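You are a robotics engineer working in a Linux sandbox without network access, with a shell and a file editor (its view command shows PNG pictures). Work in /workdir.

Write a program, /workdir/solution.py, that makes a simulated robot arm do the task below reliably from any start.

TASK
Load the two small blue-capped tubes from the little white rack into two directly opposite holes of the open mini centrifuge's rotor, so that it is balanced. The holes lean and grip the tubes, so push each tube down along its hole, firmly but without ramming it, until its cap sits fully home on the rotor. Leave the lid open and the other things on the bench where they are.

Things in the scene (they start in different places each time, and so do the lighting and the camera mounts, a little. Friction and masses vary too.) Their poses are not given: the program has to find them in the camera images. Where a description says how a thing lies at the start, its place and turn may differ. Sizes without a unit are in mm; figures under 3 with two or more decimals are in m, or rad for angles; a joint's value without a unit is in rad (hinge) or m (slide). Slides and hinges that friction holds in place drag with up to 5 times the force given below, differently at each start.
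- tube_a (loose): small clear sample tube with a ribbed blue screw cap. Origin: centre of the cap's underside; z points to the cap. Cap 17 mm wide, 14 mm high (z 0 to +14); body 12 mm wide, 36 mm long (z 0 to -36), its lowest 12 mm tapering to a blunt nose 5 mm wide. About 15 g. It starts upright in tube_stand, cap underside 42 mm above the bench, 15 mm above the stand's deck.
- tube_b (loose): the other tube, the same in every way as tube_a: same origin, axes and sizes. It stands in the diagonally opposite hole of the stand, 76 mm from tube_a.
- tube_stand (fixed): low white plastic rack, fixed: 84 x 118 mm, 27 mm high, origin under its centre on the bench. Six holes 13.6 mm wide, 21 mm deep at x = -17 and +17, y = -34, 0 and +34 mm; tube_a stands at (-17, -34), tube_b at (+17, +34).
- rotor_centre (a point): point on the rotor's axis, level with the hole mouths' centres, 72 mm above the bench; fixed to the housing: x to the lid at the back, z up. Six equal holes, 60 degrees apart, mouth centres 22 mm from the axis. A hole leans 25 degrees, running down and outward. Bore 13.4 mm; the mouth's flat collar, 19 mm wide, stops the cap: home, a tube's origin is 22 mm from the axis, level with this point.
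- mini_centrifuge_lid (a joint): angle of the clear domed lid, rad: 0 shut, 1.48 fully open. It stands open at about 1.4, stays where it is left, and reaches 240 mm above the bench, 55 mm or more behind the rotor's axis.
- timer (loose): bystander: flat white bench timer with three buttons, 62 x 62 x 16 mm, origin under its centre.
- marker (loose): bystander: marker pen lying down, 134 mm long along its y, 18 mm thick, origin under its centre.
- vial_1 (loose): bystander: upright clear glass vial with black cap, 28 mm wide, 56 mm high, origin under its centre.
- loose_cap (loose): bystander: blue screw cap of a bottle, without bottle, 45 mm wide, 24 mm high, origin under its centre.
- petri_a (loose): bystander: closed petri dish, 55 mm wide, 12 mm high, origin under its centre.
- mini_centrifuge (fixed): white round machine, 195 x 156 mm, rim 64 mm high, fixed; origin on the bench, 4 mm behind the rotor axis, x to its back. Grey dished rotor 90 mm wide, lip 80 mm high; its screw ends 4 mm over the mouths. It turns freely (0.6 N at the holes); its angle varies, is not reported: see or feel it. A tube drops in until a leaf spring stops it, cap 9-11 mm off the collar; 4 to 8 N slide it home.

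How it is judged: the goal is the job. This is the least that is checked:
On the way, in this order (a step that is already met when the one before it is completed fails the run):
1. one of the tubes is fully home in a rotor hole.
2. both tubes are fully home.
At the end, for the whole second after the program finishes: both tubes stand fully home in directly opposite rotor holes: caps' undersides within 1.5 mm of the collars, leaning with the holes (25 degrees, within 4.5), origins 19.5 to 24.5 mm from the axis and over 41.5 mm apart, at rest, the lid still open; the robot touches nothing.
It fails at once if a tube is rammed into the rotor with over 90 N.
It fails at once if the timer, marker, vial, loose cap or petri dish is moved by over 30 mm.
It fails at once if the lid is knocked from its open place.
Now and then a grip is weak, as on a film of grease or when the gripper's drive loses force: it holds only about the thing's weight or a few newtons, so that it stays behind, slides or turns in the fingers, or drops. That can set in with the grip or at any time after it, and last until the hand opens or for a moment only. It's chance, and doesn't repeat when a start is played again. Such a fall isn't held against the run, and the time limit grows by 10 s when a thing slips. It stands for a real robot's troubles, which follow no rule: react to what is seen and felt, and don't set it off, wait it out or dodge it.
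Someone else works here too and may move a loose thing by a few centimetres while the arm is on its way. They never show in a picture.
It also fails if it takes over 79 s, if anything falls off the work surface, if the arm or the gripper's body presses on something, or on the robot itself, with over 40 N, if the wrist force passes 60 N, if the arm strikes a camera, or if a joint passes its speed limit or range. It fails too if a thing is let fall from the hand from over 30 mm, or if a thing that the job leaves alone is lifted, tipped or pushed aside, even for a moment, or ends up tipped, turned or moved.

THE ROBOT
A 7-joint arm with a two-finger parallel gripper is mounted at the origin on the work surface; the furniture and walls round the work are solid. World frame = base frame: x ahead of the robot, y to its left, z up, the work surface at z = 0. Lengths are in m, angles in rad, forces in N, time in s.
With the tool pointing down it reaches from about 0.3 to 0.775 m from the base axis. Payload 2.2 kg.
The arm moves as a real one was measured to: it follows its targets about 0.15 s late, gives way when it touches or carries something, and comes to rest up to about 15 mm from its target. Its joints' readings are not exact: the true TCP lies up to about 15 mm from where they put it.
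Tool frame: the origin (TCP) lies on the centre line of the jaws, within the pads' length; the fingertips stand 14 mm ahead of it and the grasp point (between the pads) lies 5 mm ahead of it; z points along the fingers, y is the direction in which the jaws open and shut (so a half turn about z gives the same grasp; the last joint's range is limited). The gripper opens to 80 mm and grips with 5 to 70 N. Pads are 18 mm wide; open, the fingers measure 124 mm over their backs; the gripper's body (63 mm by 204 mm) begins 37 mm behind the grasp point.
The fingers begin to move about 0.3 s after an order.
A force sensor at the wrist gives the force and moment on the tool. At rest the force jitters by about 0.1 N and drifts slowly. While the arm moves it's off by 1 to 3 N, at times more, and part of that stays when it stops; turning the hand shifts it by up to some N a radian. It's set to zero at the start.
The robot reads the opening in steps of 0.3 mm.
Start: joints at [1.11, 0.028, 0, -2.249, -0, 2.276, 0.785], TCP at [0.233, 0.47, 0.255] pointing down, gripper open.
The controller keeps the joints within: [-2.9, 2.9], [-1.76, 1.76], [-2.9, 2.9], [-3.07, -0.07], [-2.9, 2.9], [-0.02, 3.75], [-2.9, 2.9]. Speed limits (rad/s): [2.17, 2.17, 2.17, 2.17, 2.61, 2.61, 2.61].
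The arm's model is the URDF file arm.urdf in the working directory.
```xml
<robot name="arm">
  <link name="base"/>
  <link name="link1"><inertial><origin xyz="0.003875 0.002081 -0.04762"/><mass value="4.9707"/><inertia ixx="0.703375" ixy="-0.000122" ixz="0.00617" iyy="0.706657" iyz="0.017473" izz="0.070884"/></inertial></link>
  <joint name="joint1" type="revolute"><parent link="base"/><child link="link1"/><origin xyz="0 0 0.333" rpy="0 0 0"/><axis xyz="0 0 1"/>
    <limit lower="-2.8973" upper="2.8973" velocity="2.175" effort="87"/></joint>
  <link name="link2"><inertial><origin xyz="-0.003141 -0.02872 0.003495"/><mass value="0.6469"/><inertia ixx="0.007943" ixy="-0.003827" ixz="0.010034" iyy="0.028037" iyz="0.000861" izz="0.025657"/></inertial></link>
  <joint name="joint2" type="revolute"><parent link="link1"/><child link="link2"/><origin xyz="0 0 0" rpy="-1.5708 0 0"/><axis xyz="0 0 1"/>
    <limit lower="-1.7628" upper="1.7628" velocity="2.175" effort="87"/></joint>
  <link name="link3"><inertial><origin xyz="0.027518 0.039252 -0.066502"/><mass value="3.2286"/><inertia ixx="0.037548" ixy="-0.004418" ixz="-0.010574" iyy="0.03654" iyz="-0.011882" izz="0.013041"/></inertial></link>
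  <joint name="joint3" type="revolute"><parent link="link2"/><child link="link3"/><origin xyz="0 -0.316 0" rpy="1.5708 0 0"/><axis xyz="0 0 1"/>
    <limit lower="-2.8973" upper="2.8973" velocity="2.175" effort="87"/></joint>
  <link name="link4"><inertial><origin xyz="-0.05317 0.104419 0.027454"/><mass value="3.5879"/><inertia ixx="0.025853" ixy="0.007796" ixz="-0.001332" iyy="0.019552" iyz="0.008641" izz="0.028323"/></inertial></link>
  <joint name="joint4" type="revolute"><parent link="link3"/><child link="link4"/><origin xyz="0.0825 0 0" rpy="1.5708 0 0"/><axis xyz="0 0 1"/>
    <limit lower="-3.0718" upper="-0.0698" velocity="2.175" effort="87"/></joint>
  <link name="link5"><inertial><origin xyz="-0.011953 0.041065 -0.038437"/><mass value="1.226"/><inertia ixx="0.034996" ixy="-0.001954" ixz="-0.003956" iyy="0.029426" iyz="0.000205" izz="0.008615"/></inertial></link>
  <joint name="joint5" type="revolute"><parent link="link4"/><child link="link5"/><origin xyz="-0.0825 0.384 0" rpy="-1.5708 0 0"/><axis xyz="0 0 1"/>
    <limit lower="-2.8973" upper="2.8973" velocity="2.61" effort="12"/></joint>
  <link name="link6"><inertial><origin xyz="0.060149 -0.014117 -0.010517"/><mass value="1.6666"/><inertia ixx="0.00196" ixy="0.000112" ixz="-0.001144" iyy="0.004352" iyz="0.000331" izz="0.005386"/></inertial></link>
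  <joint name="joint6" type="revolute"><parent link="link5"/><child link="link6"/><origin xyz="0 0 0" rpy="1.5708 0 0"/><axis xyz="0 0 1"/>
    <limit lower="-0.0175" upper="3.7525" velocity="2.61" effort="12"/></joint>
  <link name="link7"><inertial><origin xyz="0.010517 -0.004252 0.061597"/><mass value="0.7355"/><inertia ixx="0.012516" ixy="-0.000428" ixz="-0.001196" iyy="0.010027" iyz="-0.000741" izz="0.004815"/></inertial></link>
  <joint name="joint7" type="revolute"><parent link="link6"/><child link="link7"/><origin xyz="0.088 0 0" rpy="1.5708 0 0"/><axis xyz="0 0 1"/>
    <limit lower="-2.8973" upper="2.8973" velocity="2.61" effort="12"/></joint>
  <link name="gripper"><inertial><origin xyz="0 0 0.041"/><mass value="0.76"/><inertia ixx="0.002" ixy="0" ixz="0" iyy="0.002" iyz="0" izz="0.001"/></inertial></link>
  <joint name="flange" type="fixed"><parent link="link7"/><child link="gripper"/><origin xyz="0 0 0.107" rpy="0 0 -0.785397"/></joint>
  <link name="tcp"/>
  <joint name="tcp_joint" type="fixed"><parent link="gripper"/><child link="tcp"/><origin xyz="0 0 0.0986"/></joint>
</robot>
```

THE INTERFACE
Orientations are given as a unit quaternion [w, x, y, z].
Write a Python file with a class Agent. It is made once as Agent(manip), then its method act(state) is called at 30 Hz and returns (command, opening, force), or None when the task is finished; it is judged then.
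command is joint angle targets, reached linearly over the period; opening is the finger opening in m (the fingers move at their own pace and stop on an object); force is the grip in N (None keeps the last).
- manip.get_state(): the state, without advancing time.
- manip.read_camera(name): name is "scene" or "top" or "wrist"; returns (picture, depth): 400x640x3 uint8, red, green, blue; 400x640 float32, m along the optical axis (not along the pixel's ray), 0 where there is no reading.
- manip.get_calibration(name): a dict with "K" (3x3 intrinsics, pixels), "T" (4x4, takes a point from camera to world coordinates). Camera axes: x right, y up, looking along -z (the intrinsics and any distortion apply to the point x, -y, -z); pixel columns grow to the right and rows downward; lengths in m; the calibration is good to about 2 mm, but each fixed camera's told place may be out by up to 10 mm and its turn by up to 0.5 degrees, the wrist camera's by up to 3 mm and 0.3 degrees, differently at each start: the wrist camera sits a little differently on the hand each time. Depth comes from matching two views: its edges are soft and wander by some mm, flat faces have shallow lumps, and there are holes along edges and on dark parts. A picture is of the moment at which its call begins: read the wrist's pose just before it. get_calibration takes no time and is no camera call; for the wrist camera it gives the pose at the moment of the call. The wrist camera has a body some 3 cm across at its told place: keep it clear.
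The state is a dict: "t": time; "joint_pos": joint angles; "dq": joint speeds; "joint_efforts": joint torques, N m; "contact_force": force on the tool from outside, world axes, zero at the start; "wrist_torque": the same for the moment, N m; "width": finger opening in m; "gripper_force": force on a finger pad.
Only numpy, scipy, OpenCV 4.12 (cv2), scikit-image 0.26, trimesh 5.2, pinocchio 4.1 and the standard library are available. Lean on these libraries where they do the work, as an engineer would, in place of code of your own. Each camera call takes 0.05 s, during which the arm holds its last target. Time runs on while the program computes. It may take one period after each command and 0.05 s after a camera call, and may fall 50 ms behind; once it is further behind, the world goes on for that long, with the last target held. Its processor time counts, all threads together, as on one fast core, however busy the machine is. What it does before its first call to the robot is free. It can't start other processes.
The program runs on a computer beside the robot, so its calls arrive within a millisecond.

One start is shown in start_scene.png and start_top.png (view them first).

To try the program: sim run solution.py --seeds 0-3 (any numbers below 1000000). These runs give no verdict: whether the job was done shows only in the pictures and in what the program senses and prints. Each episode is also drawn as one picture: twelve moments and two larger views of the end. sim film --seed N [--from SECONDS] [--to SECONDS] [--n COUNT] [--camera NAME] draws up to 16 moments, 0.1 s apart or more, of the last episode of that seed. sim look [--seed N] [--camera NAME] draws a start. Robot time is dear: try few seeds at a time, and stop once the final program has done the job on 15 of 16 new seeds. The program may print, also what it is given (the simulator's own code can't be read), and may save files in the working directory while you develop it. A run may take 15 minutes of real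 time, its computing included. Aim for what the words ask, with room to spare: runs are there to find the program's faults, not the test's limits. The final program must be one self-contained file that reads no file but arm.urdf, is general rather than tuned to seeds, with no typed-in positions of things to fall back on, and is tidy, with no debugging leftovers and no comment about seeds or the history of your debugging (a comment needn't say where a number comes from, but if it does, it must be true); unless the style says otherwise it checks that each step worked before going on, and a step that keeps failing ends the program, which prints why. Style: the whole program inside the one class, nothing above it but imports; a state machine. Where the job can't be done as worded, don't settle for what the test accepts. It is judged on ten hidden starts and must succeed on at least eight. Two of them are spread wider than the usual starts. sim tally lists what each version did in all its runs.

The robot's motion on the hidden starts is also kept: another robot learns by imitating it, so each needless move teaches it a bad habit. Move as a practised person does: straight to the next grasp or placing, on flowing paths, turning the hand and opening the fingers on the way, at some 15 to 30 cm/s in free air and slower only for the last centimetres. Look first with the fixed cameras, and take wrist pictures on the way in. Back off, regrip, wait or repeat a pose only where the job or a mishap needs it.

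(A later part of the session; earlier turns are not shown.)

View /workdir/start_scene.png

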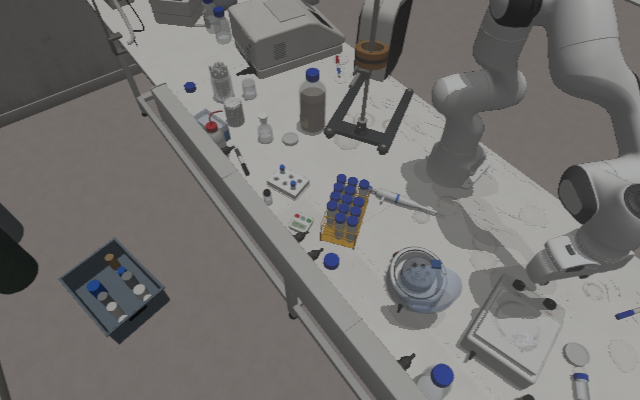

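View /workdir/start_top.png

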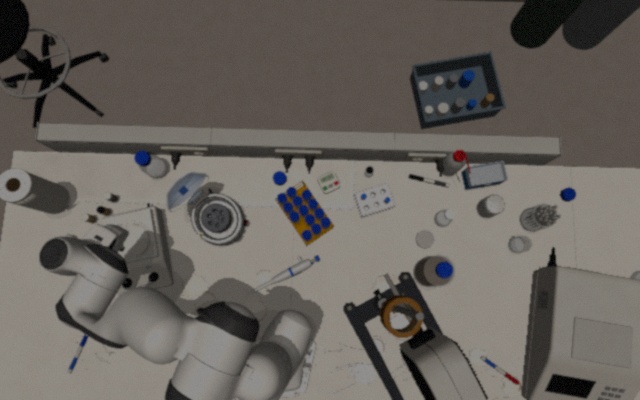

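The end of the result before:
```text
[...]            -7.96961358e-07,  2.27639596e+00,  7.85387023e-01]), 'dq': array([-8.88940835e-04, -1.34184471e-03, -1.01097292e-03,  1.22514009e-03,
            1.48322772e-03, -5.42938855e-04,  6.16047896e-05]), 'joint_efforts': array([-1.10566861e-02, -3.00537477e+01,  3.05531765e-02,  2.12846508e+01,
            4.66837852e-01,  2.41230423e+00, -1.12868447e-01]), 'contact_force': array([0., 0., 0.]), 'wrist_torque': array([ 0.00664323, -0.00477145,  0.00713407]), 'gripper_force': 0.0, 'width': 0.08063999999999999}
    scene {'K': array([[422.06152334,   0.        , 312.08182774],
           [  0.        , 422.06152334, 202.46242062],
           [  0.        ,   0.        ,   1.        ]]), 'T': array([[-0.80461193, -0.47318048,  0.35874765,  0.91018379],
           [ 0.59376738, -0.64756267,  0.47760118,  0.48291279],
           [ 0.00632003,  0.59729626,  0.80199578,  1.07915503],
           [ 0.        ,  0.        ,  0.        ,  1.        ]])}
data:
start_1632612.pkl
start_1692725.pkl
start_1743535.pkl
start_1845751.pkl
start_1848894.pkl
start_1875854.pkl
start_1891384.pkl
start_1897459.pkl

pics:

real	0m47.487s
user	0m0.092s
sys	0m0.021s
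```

```bash
cd /workdir; ls -la data pics; cat > dev/view0.py <<'E'
import pickle,glob,cv2,numpy as np
fs=sorted(glob.glob('data/start_*.pkl'))
tops=[];sc=[]
for f in fs:
    d=pickle.load(open(f,'rb'))
    tops.append(cv2.resize(d['top'][0][130:300,120:480],None,fx=2.5,fy=2.5,interpolation=cv2.INTER_CUBIC))
    sc.append(cv2.resize(d['scene'][0][120:360,210:510],None,fx=2,fy=2,interpolation=cv2.INTER_CUBIC))
g=lambda L,n:np.vstack([np.hstack(L[i:i+n]) for i in range(0,len(L),n)])
cv2.imwrite('pics/tops.png',g(tops,2)[...,::-1]);cv2.imwrite('pics/sc.png',g(sc[:6],3)[...,::-1])
d=pickle.load(open(fs[-1],'rb'))
L=[]
for n in('top','scene','wrist'):
    i,z,c=d[n];K=c['K'];T=c['T']
    v,u=np.mgrid[:400,:640]
    P=np.stack([(u-K[0,2])/K[0,0]*z,-(v-K[1,2])/K[1,1]*z,-z],-1)@T[:3,:3].T+T[:3,3]
    h=cv2.applyColorMap(np.clip((P[...,2]+.02)/.15*255,0,255).astype('u1'),cv2.COLORMAP_TURBO);h[z==0]=0
    L.append(np.hstack([i[...,::-1],h]))
cv2.imwrite('pics/d.png',cv2.resize(np.vstack(L),None,fx=1.4,fy=1.4))
E
python dev/view0.py
```

View /workdir/pics/tops.png

View /workdir/pics/sc.png

View /workdir/pics/d.png

```text
data:
total 42024
drwxr-xr-x 2 agent agent    4096 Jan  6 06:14 .
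drwxr-xr-x 5 agent agent    4096 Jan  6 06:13 ..
-rw-r--r-- 1 agent agent 5377819 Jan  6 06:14 start_1632612.pkl
-rw-r--r-- 1 agent agent 5377819 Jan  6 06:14 start_1692725.pkl
-rw-r--r-- 1 agent agent 5377819 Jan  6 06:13 start_1743535.pkl
-rw-r--r-- 1 agent agent 5377819 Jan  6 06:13 start_1845751.pkl
-rw-r--r-- 1 agent agent 5377819 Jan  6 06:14 start_1848894.pkl
-rw-r--r-- 1 agent agent 5377819 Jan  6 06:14 start_1875854.pkl
-rw-r--r-- 1 agent agent 5377819 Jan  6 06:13 start_1891384.pkl
-rw-r--r-- 1 agent agent 5377819 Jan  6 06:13 start_1897459.pkl

pics:
total 8
drwxr-xr-x 2 agent agent 4096 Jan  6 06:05 .
drwxr-xr-x 5 agent agent 4096 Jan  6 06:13 ..
```

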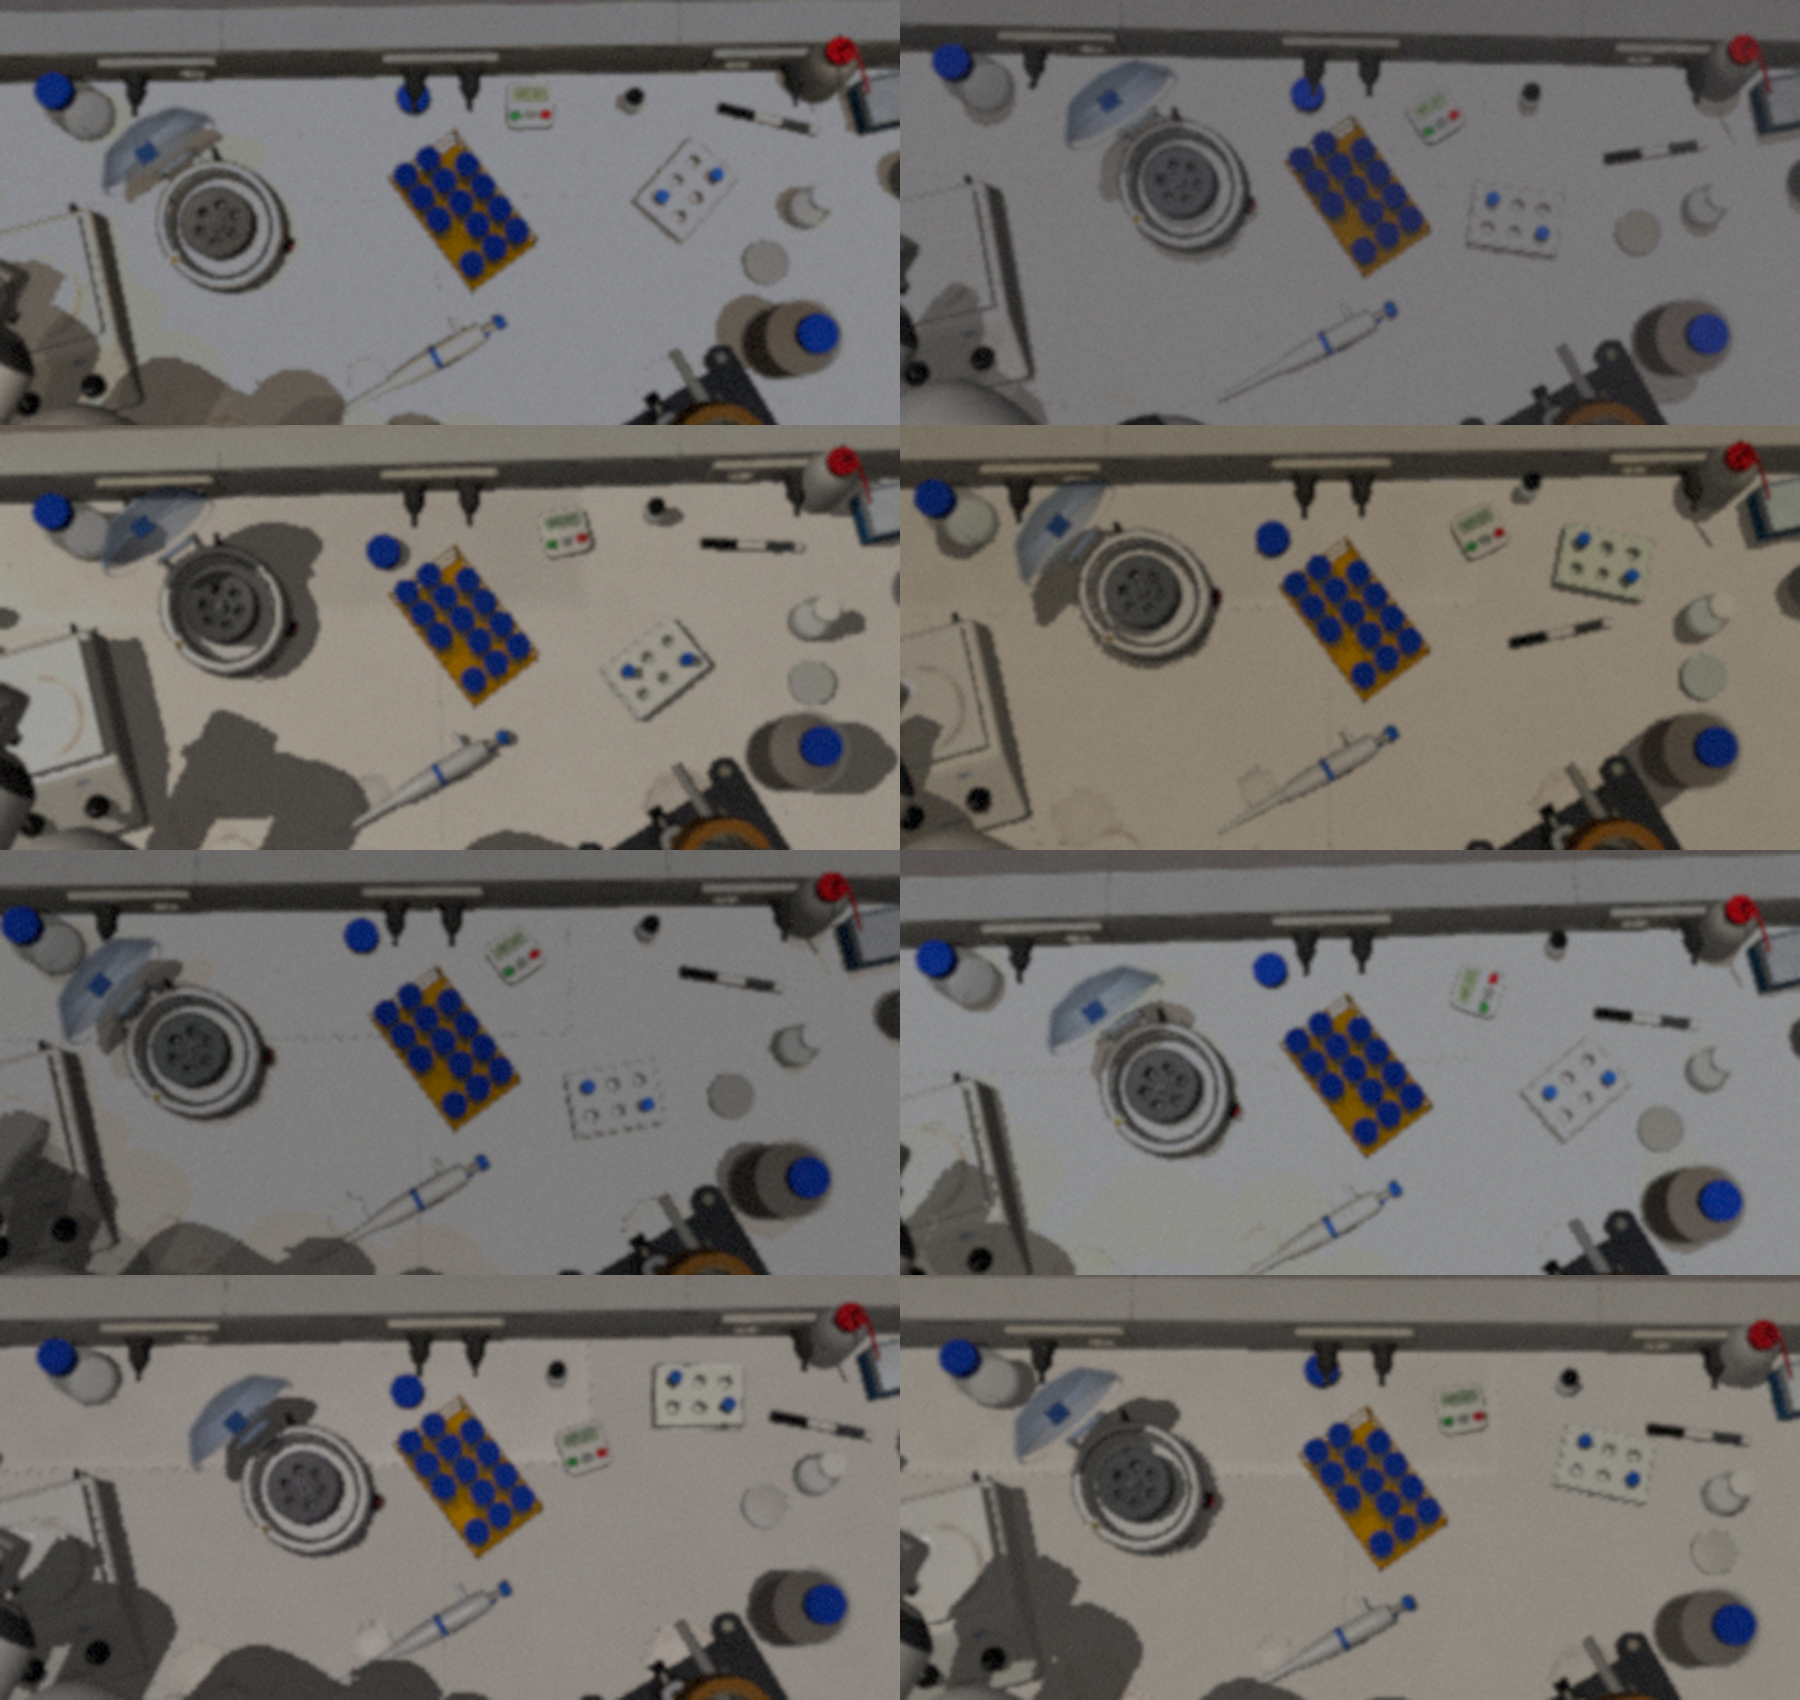

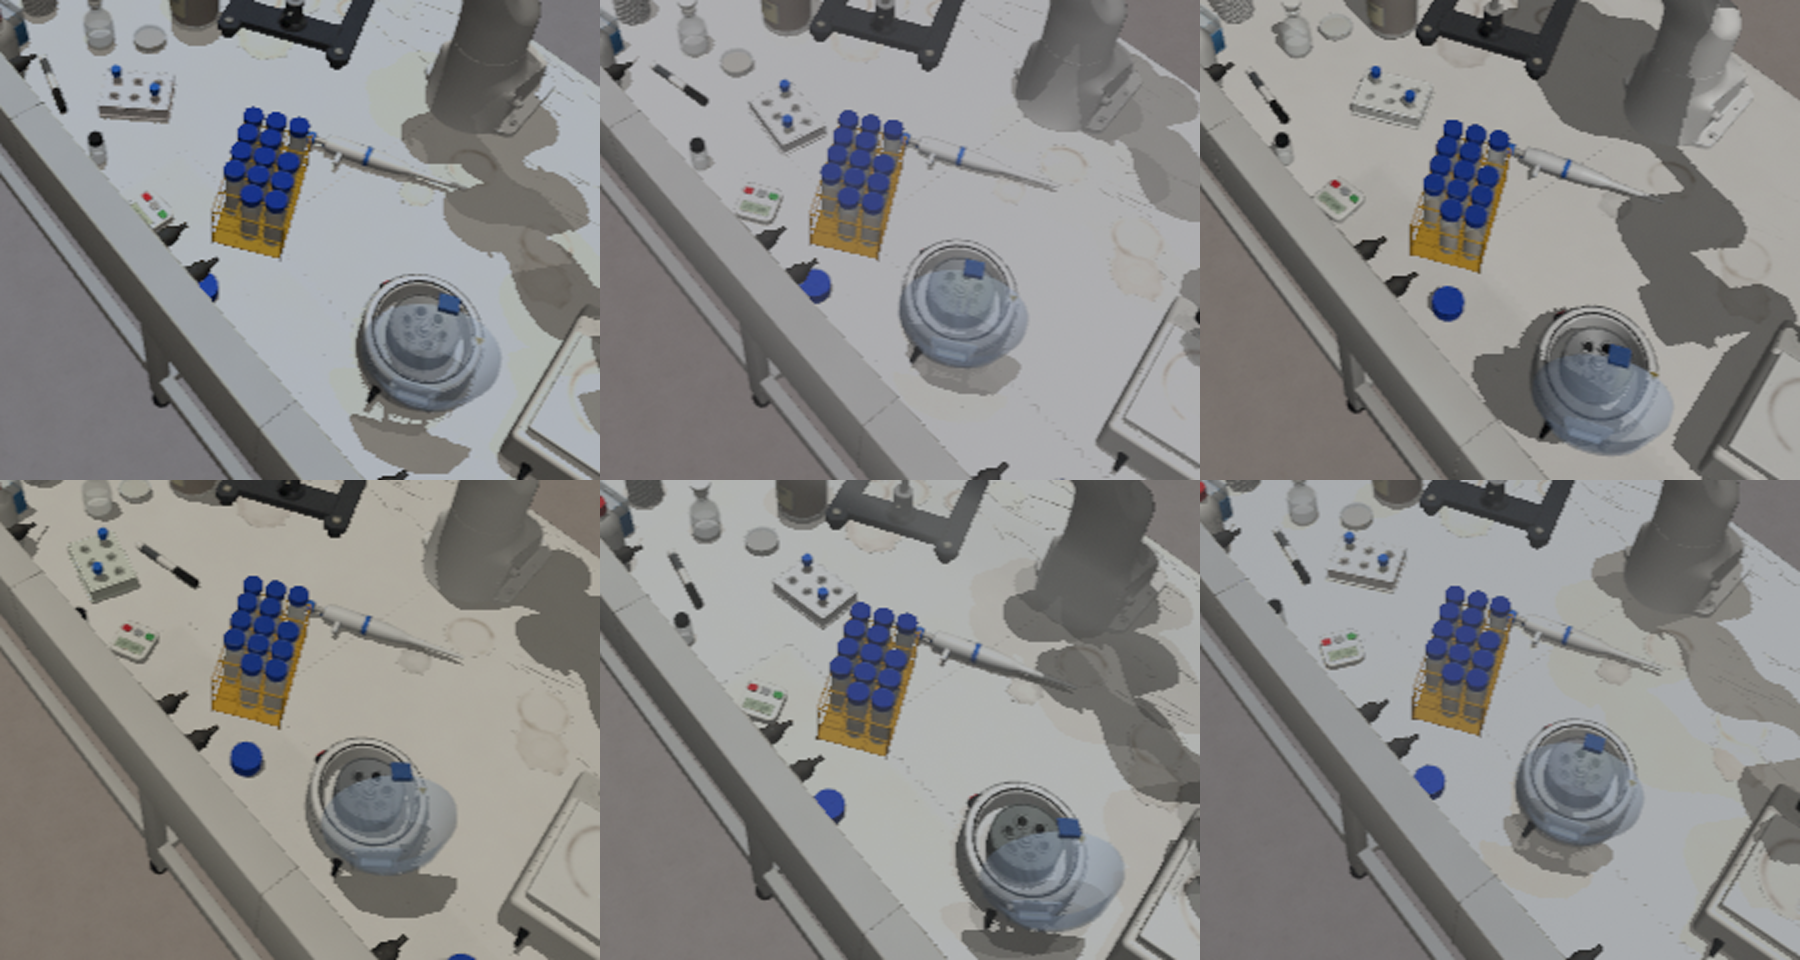

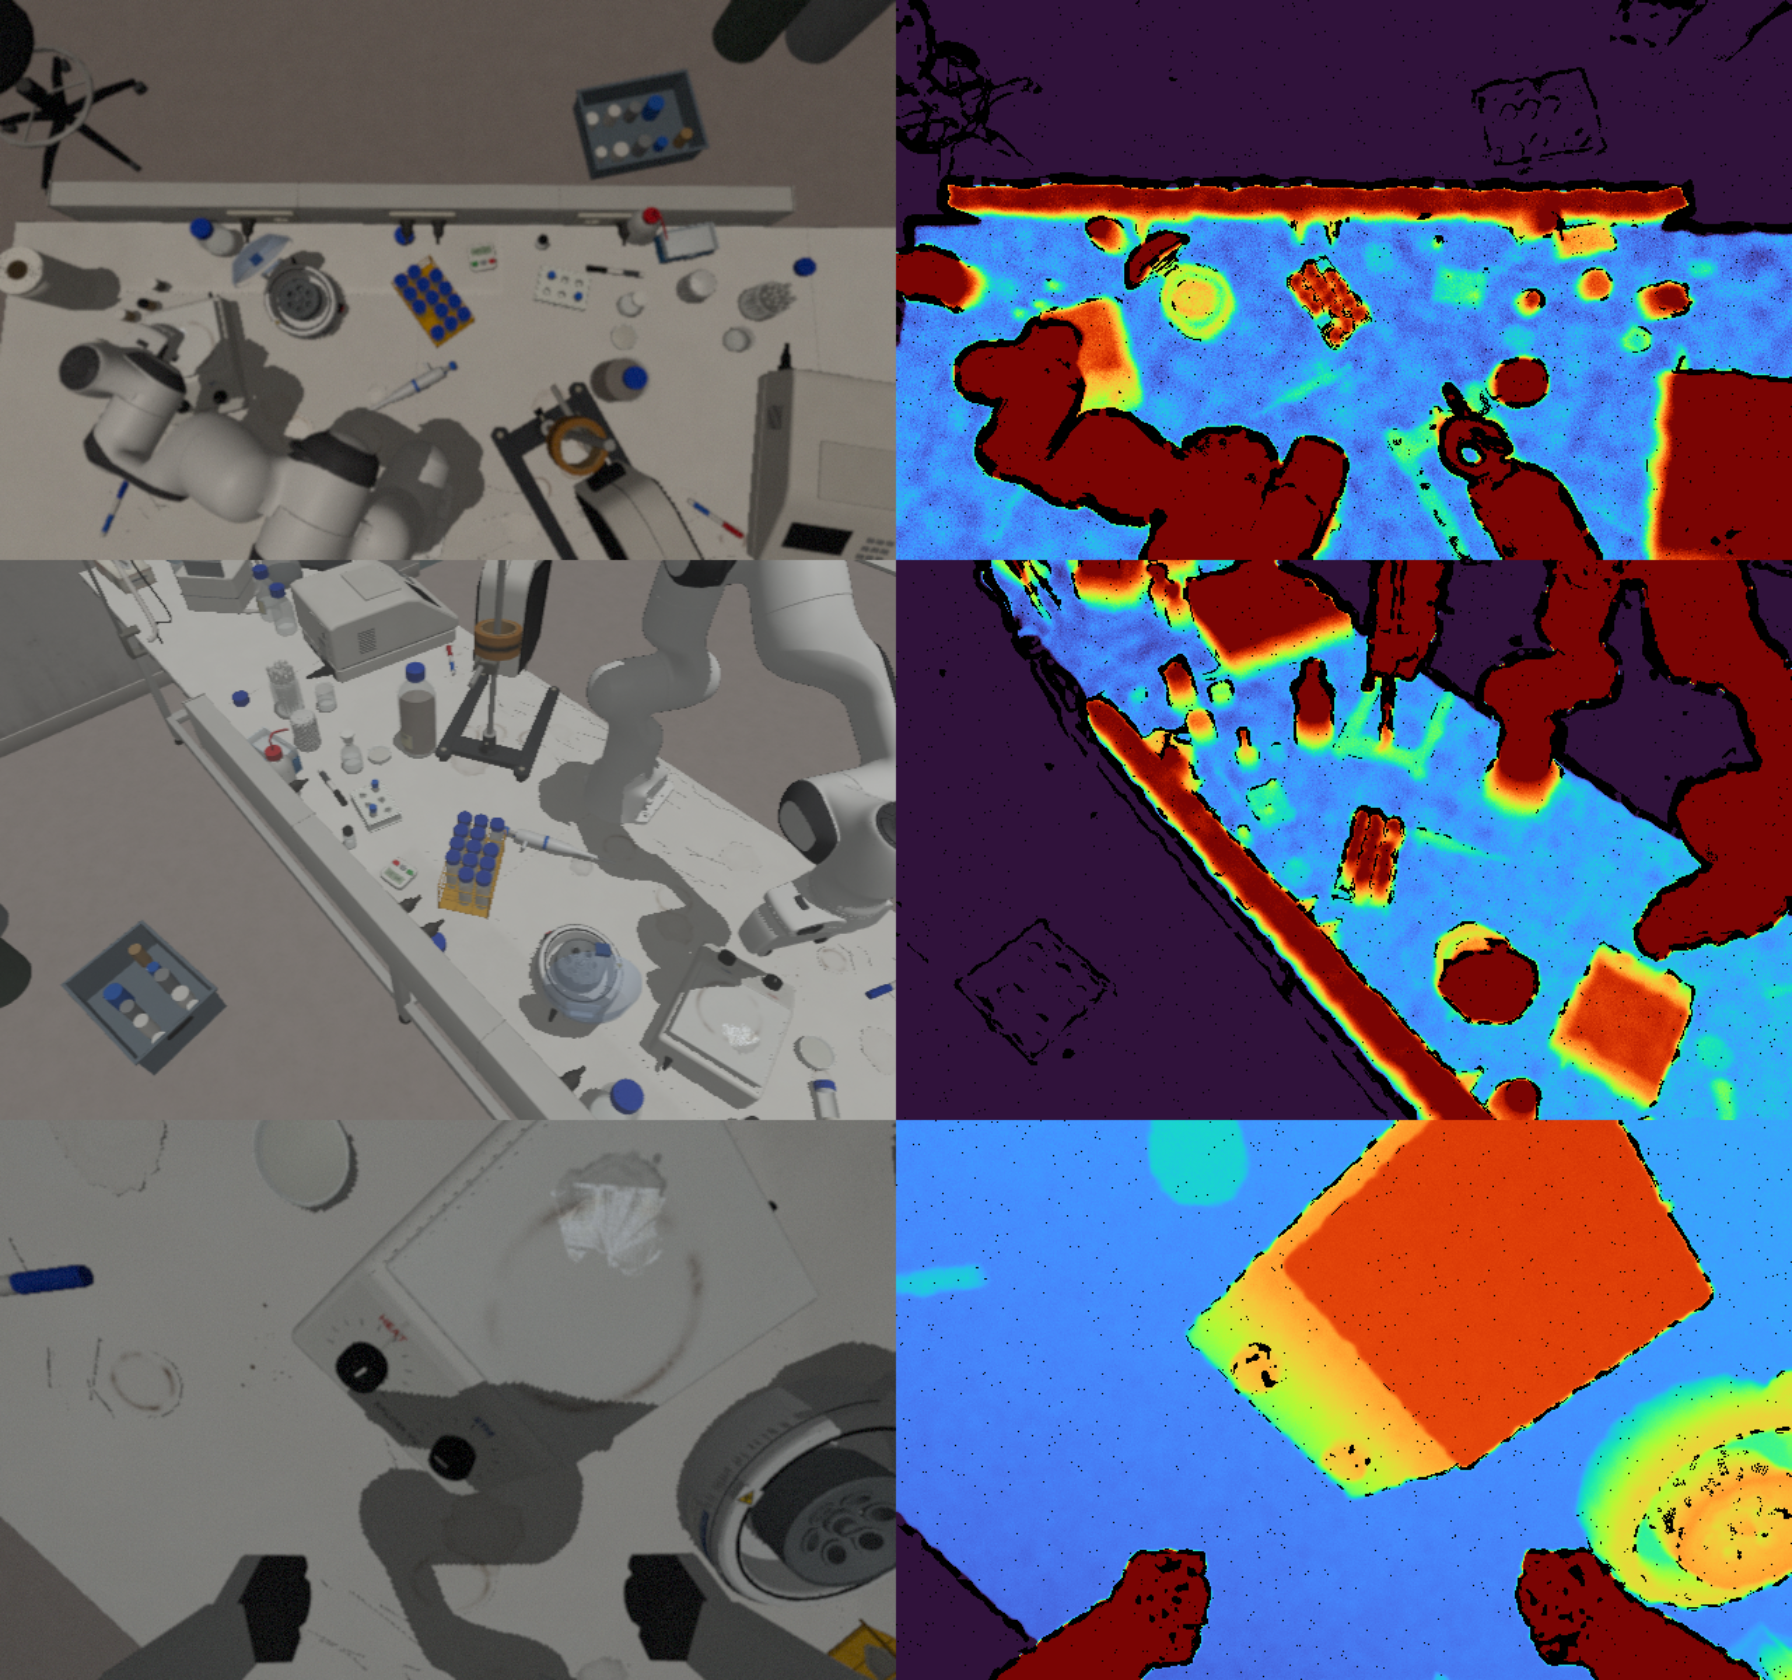

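```bash
cd /workdir; cat > dev/c.py <<'E'
import pickle,glob,cv2,numpy as np
np.set_printoptions(precision=4,suppress=True,linewidth=160)
def cloud(z,c,T=None):
    K=c['K'];T=c['T'] if T is None else T
    v,u=np.mgrid[:400,:640]
    return np.stack([(u-K[0,2])/K[0,0]*z,-(v-K[1,2])/K[1,1]*z,-z],-1)@T[:3,:3].T+T[:3,3]
def grid(L,n):
    L=list(L)
    while len(L)%n: L.append(np.zeros_like(L[0]))
    return np.vstack([np.hstack(L[i:i+n]) for i in range(0,len(L),n)])
def cm(h,a,b): return cv2.applyColorMap(np.clip((np.nan_to_num(h,nan=a)-a)/(b-a)*255,0,255).astype('u1'),cv2.COLORMAP_TURBO)
E
cat > dev/view1.py <<'E'
from c import *
fs=sorted(glob.glob('data/start_*.pkl'))
L=[]
for f in fs:
    d=pickle.load(open(f,'rb'))
    for n in ('top','scene'):
        i,z,c=d[n];P=cloud(z,c)
        hsv=cv2.cvtColor(i,cv2.COLOR_RGB2HSV)
        m=((hsv[...,0]>98)&(hsv[...,0]<125)&(hsv[...,1]>100)&(hsv[...,2]>50)).astype('u1')
        k,lab,st,ce=cv2.connectedComponentsWithStats(m)
        for j in range(1,k):
            mm=(lab==j)
            if not (mm&(z>0)).any(): continue
            p=np.median(P[mm&(z>0)],0)
            if 8<st[j,4]<120 and .25<p[0]<.7 and abs(p[1])<.5 and p[2]<.1: print(f[11:18],n,st[j,4],p,np.median(hsv[mm],0))
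        P=P[z>0]
        H=np.full((200,350),np.nan)
        r=((0.8-P[:,0])/.004).astype(int);cc=((0.7-P[:,1])/.004).astype(int)
        ok=(r>=0)&(r<200)&(cc>=0)&(cc<350)
        np.fmax.at(H,(r[ok],cc[ok]),P[ok,2])
        if len(L)<4: L.append(cv2.resize(cm(H,-.02,.28),None,fx=2.5,fy=2.5,interpolation=0))
cv2.imwrite('pics/h.png',grid(L,2))
import pinocchio as pin
m=pin.buildModelFromUrdf('arm.urdf');da=m.createData();pin.framesForwardKinematics(m,da,d['state']['joint_pos'])
T=da.oMf[m.getFrameId('tcp')].homogeneous
print(T);print(np.linalg.inv(T)@d['wrist'][2]['T'])
for f in fs:
    d=pickle.load(open(f,'rb'));i,z,c=d['wrist']
    P=cloud(z,c,np.linalg.inv(T)@c['T'])
    for s in(1,-1):
        Q=P[(z>0)&(z<.14)&(P[...,1]*s>0)&(P[...,2]>-.002)]*1000
        print(f[11:18],s,np.percentile(Q,1,axis=0),np.percentile(Q,99,axis=0))
E
python dev/view1.py; python -c "import matplotlib; print('mpl')"
```

View /workdir/pics/h.png

```text
1632612 top 45 [0.5593 0.0282 0.0264] [113. 200. 111.]
1632612 top 36 [0.5586 0.0055 0.0196] [113.  197.   96.5]
1632612 top 19 [ 0.4519 -0.3737  0.026 ] [110. 170. 136.]
1632612 top 18 [ 0.4233 -0.301   0.0263] [109.  169.5 135. ]
1632612 top 68 [ 0.3321 -0.0576  0.0956] [114.  218.5  96. ]
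1632612 top 15 [ 0.2697 -0.0881  0.0003] [110. 165. 115.]
1632612 scene 21 [ 0.4555 -0.3778  0.0498] [109. 195. 142.]
1632612 scene 25 [ 0.4271 -0.3079  0.0467] [109. 194. 141.]
1632612 scene 77 [0.5696 0.0301 0.046 ] [112. 199. 156.]
1692725 top 116 [0.5443 0.0237 0.025 ] [115. 180. 112.]
1692725 top 17 [ 0.406  -0.221   0.0348] [110. 138. 117.]
1692725 top 17 [ 0.3692 -0.2873  0.0315] [111. 142. 117.]
1692725 top 16 [ 0.2678 -0.0944  0.0068] [112. 138. 105.]
1692725 scene 20 [ 0.3735 -0.2851  0.0444] [111.  144.  150.5]
1692725 scene 19 [ 0.4177 -0.2171  0.0464] [111. 158. 150.]
1743535 top 16 [ 0.368  -0.3241  0.0437] [110.5 183.5 108. ]
1743535 top 18 [ 0.3544 -0.2481  0.0439] [110.  161.5 111. ]
1743535 top 16 [ 0.277  -0.0872  0.0227] [109.5 164.5 105. ]
1743535 scene 22 [ 0.3505 -0.3223  0.0236] [110.  199.5 131. ]
1743535 scene 23 [ 0.3388 -0.2468  0.0257] [110. 200. 134.]
1743535 scene 96 [ 0.3251 -0.0505  0.0975] [113. 202. 121.]
1845751 top 18 [ 0.5036 -0.3238  0.0274] [108.  179.5 106.5]
1845751 top 18 [ 0.4533 -0.3829  0.0241] [108.  168.5 107. ]
1845751 top 15 [ 0.2611 -0.0743 -0.0022] [110. 152.  92.]
1845751 scene 23 [ 0.462  -0.3976  0.0324] [108. 195. 127.]
1845751 scene 24 [ 0.5147 -0.331   0.0438] [108.  195.  126.5]
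1848894 top 20 [ 0.3637 -0.2224  0.0372] [110.5 185.  119. ]
1848894 top 20 [ 0.3421 -0.2949  0.0314] [110.  167.  118.5]
1848894 top 16 [ 0.2723 -0.0907  0.0065] [111.  168.5 100.5]
1848894 scene 18 [ 0.3172 -0.2887  0.0411] [110.  141.  159.5]
1848894 scene 18 [ 0.3439 -0.2228  0.0388] [110.  160.5 160. ]
1875854 top 22 [ 0.3872 -0.3573  0.0342] [109.  161.5 134.5]
1875854 top 18 [ 0.3743 -0.2853  0.0228] [109.  176.  141.5]
1875854 top 71 [ 0.3259 -0.0548  0.0975] [113. 221.  96.]
1875854 top 18 [ 0.2611 -0.0856  0.0056] [110. 163. 122.]
1875854 scene 15 [ 0.3834 -0.3779  0.0396] [110. 142. 154.]
1875854 scene 17 [ 0.3683 -0.3011  0.0385] [109. 141. 147.]
1891384 top 15 [ 0.535  -0.3216  0.0414] [109. 172. 113.]
1891384 top 17 [ 0.4997 -0.3882  0.0456] [109. 169. 113.]
1891384 top 16 [ 0.2685 -0.0987  0.0234] [111.  153.5 107. ]
1891384 scene 22 [ 0.5008 -0.3788  0.0382] [108.5 200.5 119.5]
1891384 scene 25 [ 0.5385 -0.3137  0.0457] [109. 197. 121.]
1897459 top 65 [0.5639 0.031  0.0367] [113. 198. 103.]
1897459 top 14 [0.5668 0.0085 0.0153] [115.  172.5  77. ]
1897459 top 17 [ 0.476  -0.3123  0.0409] [110. 176. 110.]
1897459 top 19 [ 0.4268 -0.37    0.0478] [110. 180. 111.]
1897459 top 19 [ 0.2728 -0.0892  0.0161] [110. 165. 103.]
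1897459 scene 15 [ 0.4105 -0.3678  0.0515] [111. 142. 144.]
1897459 scene 14 [ 0.4565 -0.3158  0.0451] [111.  142.  143.5]
1897459 scene 77 [0.5533 0.0395 0.04  ] [114. 146. 135.]
[[ 0.4447  0.8957 -0.0014  0.2334]
 [ 0.8957 -0.4447 -0.0028  0.4702]
 [-0.0031 -0.     -1.      0.2531]
 [ 0.      0.      0.      1.    ]]
[[-0.0006  0.9268  0.3757  0.0824]
 [ 1.      0.0004  0.0006 -0.004 ]
 [ 0.0004  0.3757 -0.9268 -0.0778]
 [ 0.      0.      0.      1.    ]]
1632612 1 [-26.3656  41.506   -1.9011] [10.7203 81.1003 25.1253]
1632612 -1 [-23.6145 -79.9251  -1.8632] [ 11.2264 -38.5293  25.9789]
1692725 1 [-32.9852  41.0676  -1.9305] [10.3843 79.7973 27.2162]
1692725 -1 [-32.0304 -84.0759  -1.8826] [ 10.4543 -37.6374  26.8103]
1743535 1 [-28.5499  40.7899  -1.9576] [ 7.2188 86.4013 25.5483]
1743535 -1 [-28.1976 -77.1653  -1.9365] [  7.3422 -38.9227  25.2702]
1845751 1 [-27.7041  38.4972  -1.8545] [ 8.6128 82.3532 23.2009]
1845751 -1 [-29.7534 -71.6257  -1.8744] [  8.521  -41.0175  27.6695]
1848894 1 [-26.2226  39.2763  -1.8861] [10.0914 81.1367 23.8573]
1848894 -1 [-28.4513 -81.9942  -1.8851] [  9.8746 -39.7933  28.0056]
1875854 1 [-24.9523  40.4305  -1.8705] [10.098  85.0545 26.384 ]
1875854 -1 [-25.8746 -73.9954  -1.8871] [ 10.0696 -39.0086  26.543 ]
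1891384 1 [-28.7509  40.5935  -1.919 ] [ 9.985  90.1019 25.9904]
1891384 -1 [-31.3976 -81.8183  -1.8585] [  9.9385 -38.8688  26.0841]
1897459 1 [-25.9743  41.2733  -1.8959] [ 8.4585 84.9488 25.0155]
1897459 -1 [-31.0512 -75.9709  -1.9079] [  8.5909 -37.573   28.341 ]
Traceback (most recent call last):
  File "<string>", line 1, in <module>
    import matplotlib; print('mpl')
    ^^^^^^^^^^^^^^^^^
ModuleNotFoundError: No module named 'matplotlib'
```

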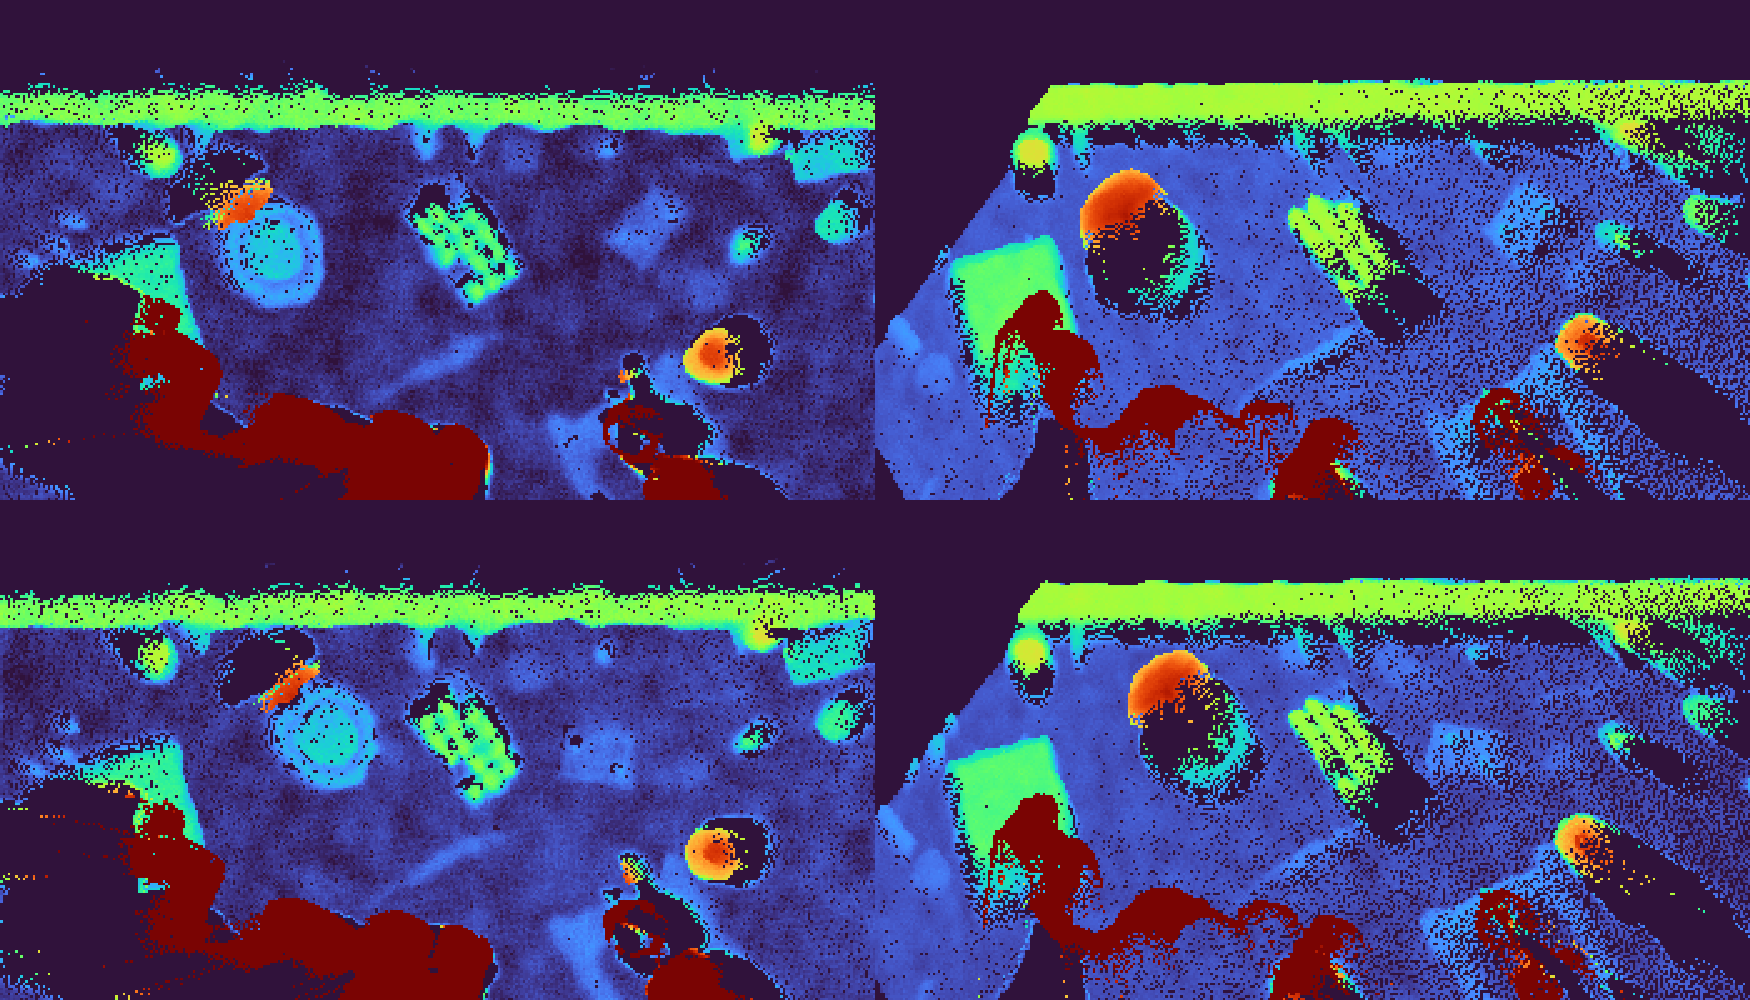

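```bash
cd /workdir; cat > dev/base.py <<'E'
import numpy as np, cv2, pickle, pinocchio as pin
from scipy.spatial.transform import Rotation as Rot
from scipy import ndimage
np.set_printoptions(precision=4,suppress=True,linewidth=160)
class Base:
    def __init__(s,m):
        s.m=m; s.model=pin.buildModelFromUrdf('arm.urdf'); s.data=s.model.createData(); s.f=s.model.getFrameId('tcp')
        s.g=s.run(); s.log=[]; s.pics=[]; s.open=.08; s.force=30
    def fk(s,q):
        pin.framesForwardKinematics(s.model,s.data,q); return s.data.oMf[s.f].homogeneous.copy()
    def ik(s,T,q,q3=0):
        q=q.copy();q[2]=q3;idx=[0,1,3,4,5,6]
        for _ in range(60):
            C=s.fk(q); e=np.r_[T[:3,3]-C[:3,3],pin.log3(T[:3,:3]@C[:3,:3].T)]
            if abs(e).max()<1e-6:break
            J=pin.computeFrameJacobian(s.model,s.data,q,s.f,pin.LOCAL_WORLD_ALIGNED)[:,idx]
            d=np.linalg.solve(J.T@J+1e-5*np.eye(6),J.T@e); q[idx]+=d*min(1,.3/abs(d).max())
        return q
    def pose(s,v):
        T=np.eye(4);T[:3,3]=v[:3];T[:3,:3]=Rot.from_euler('ZYX',[v[3],v[4],np.pi+v[5]]).as_matrix();return T
    def cloud(s,z,K,T):
        v,u=np.mgrid[:400,:640]
        return np.stack([(u-K[0,2])/K[0,0]*z,-(v-K[1,2])/K[1,1]*z,-z],-1)@T[:3,:3].T+T[:3,3]
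    def survey(s,i,z,c):
        K,T=c['K'],c['T'].copy();P=s.cloud(z,K,T)[::3,::3].reshape(-1,3)
        P=P[(abs(P[:,2])<.035)&(np.hypot(P[:,0],P[:,1])<.9)];A=np.c_[P[:,:2],np.ones(len(P))];k=np.ones(len(P),bool)
        for tol in(.012,.008,.006,.005):
            w=np.linalg.lstsq(A[k],P[k,2],rcond=None)[0];k=abs(A@w-P[:,2])<tol
        n=np.r_[-w[:2],1];T[:3,:3]=pin.exp3(np.cross(n,[0,0,1]))@T[:3,:3];T[2,3]-=w@[*T[:2,3],1]
        P=s.cloud(z,K,T)
        hsv=cv2.cvtColor(i,cv2.COLOR_RGB2HSV);m=cv2.inRange(hsv,(98,100,50),(125,255,255))
        k,lab,st,ce=cv2.connectedComponentsWithStats(m);C=[]
        for j in range(1,k):
            if 8<st[j,4]<40:
                d=T[:3,:3]@[(ce[j,0]-K[0,2])/K[0,0],-(ce[j,1]-K[1,2])/K[0,0],-1];C.append(T[:3,3]+d*(.052-T[2,3])/d[2])
        a,b=min(((a,b) for n,a in enumerate(C) for b in C[:n] if .3<np.hypot(*a[:2])<.8 and a[0]>.2),key=lambda p:abs(np.linalg.norm(p[0]-p[1])-.076))
        Q=P[z>0];H=np.full((400,400),-1,'f4');ij=((Q[:,:2]+.8)/.004).astype(int);ok=((ij>=0)&(ij<400)).all(1)
        np.maximum.at(H,tuple(ij[ok].T),Q[ok,2]);r=np.hypot(*np.mgrid[-28:29,-28:29])*.004;S=0
        for r0,r1,z0,z1 in((0,.04,.062,.09),(.05,.075,.03,.072),(.095,.11,-.02,.02)):
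            ker=((r>=r0)&(r<r1)).astype('f4');S=S+cv2.filter2D(((H>z0)&(H<z1)).astype('f4'),-1,ker/ker.sum())
        c=(np.array(np.unravel_index(S.argmax(),S.shape))+.5)*.004-.8
        L=Q[(np.hypot(*(Q[:,:2]-c).T)<.125)&(Q[:,2]>.17)&(Q[:,2]<.25)];l=L[:,:2].mean(0)-c
        print('plane',w,'tubes',a,b,'rotor',c,S.max(),'lid',np.degrees(np.arctan2(l[1],l[0])),len(L))
        return a,b,c,np.arctan2(l[1],l[0])
    def act(s,st):
        s.st=st
        try: next(s.g)
        except StopIteration:
            pickle.dump((s.log,s.pics),open('/workdir/data/%s.pkl'%s.name,'wb'));return None
        s.log.append((s.m.get_state()['t'],s.q.copy(),s.cmd.copy(),st))
        return s.cmd,s.open,s.force
    def snap(s,tag):
        st=s.m.get_state();c=s.m.get_calibration('wrist');i,z=s.m.read_camera('wrist');s.pics.append((tag,st,i,z,c));return i,z,c
    def move(s,v,T,hold=0):
        v=np.array(v,float);v0=s.v.copy();n=int(T*30)
        for k in range(1,n+1+int(hold*30)):
            u=min(1,k/n);u=u**3*(10-15*u+6*u*u);s.v=v0+(v-v0)*u;s.q=s.ik(s.pose(s.v),s.q);s.cmd=s.q+s.I;yield
    def settle(s,T,k=.1):
        for _ in range(int(T*30)):
            s.I=s.I+k*(s.q-s.st['joint_pos']);s.cmd=s.q+s.I;yield
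    def begin(s):
        c=s.m.get_calibration('top');i,z=s.m.read_camera('top');s.key=str(int(abs(c['T'][0,3])*1e7))
        s.q=s.st['joint_pos'].copy();s.v=np.r_[s.fk(s.q)[:3,3],1.11,0,0];s.I=np.zeros(7)
        return s.survey(i,z,c)
E
cat > dev/p1.py <<'E'
class Agent(Base):
    def run(s):
        a,b,c,l=s.begin();s.name='p1_'+s.key
        d=np.array([np.cos(l),np.sin(l)]);y=min(l,.75)+np.pi
        yield from s.move([*(c-.09*d),.24,y,0,0],3,1.0);s.snap('far')
        yield from s.move([*(c-.03*d),.16,y,.3,0],1.5,1.0);s.snap('mid')
        yield from s.settle(1.5);s.snap('mid2')
        yield from s.move([*(c-.005*d),.125,y,.43,0],1,.7);s.snap('back')
        yield from s.move([*(c-.005*d),.125,y,.1,0],1,.7);s.snap('front')
        s.open=.017
        yield from s.move([*(c-.016*d),.11,y,.1,0],1,.7);s.snap('front17')
        s.open=0
        yield from s.move([*(c-.06*d),.22,y,.1,0],1,.3);s.snap('shut')
        s.open=.04
        yield from s.move([*a[:2],.2,np.pi,0,0],2.5,1);s.snap('tubes')
        yield from s.move([*a[:2],.13,np.pi,0,0],1,1);s.snap('tubes2')
        yield from s.settle(1.5)
        for dv in ([.003,0,0],[0,.003,0],[0,0,.003],[-.003,0,0],[0,-.003,0],[0,0,-.003]):
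            yield from s.move(s.v+np.r_[dv,0,0,0],.3,.6);s.snap('step')
E
cat > dev/t.py <<'E'
import sys;sys.path.insert(0,'dev')
from base import *
import glob
class A(Base):
    def run(s): yield
a=A(None)
for f in sorted(glob.glob('data/start_*.pkl')):
    a.survey(*pickle.load(open(f,'rb'))['top'])
E
python dev/t.py
```

```text
plane [ 0.0011  0.0002 -0.0091] tubes [ 0.4187 -0.3001  0.052 ] [ 0.4458 -0.3716  0.052 ] rotor [0.394 0.262] 2.587946 lid 32.15527637520967 386
plane [ 0.0016 -0.0053 -0.0049] tubes [ 0.365  -0.2753  0.052 ] [ 0.4082 -0.212   0.052 ] rotor [0.414 0.186] 2.5420232 lid 33.20965612394498 250
plane [0.0042 0.0024 0.0019] tubes [ 0.3465 -0.2508  0.052 ] [ 0.359  -0.3265  0.052 ] rotor [0.438 0.258] 2.243812 lid 34.40083187462696 333
plane [-0.0003  0.0056 -0.0093] tubes [ 0.4505 -0.3891  0.052 ] [ 0.4998 -0.3309  0.052 ] rotor [0.438 0.226] 2.520749 lid 51.12738539361745 445
plane [ 0.0099  0.002  -0.0053] tubes [ 0.3251 -0.2964  0.052 ] [ 0.3476 -0.2241  0.052 ] rotor [0.394 0.262] 2.6468554 lid 50.71567729415758 441
plane [-0.0024  0.0008 -0.0083] tubes [ 0.3756 -0.2839  0.052 ] [ 0.3896 -0.3577  0.052 ] rotor [0.398 0.198] 2.589505 lid 27.154393220725208 389
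plane [-0.0019 -0.0063  0.0046] tubes [ 0.4991 -0.3762  0.052 ] [ 0.535  -0.3094  0.052 ] rotor [0.394 0.158] 2.6551323 lid 44.479759382456464 386
plane [-0.0012  0.0002  0.0078] tubes [ 0.4269 -0.369   0.052 ] [ 0.4748 -0.3104  0.052 ] rotor [0.418 0.25 ] 2.6338155 lid 39.94622953493322 369
```

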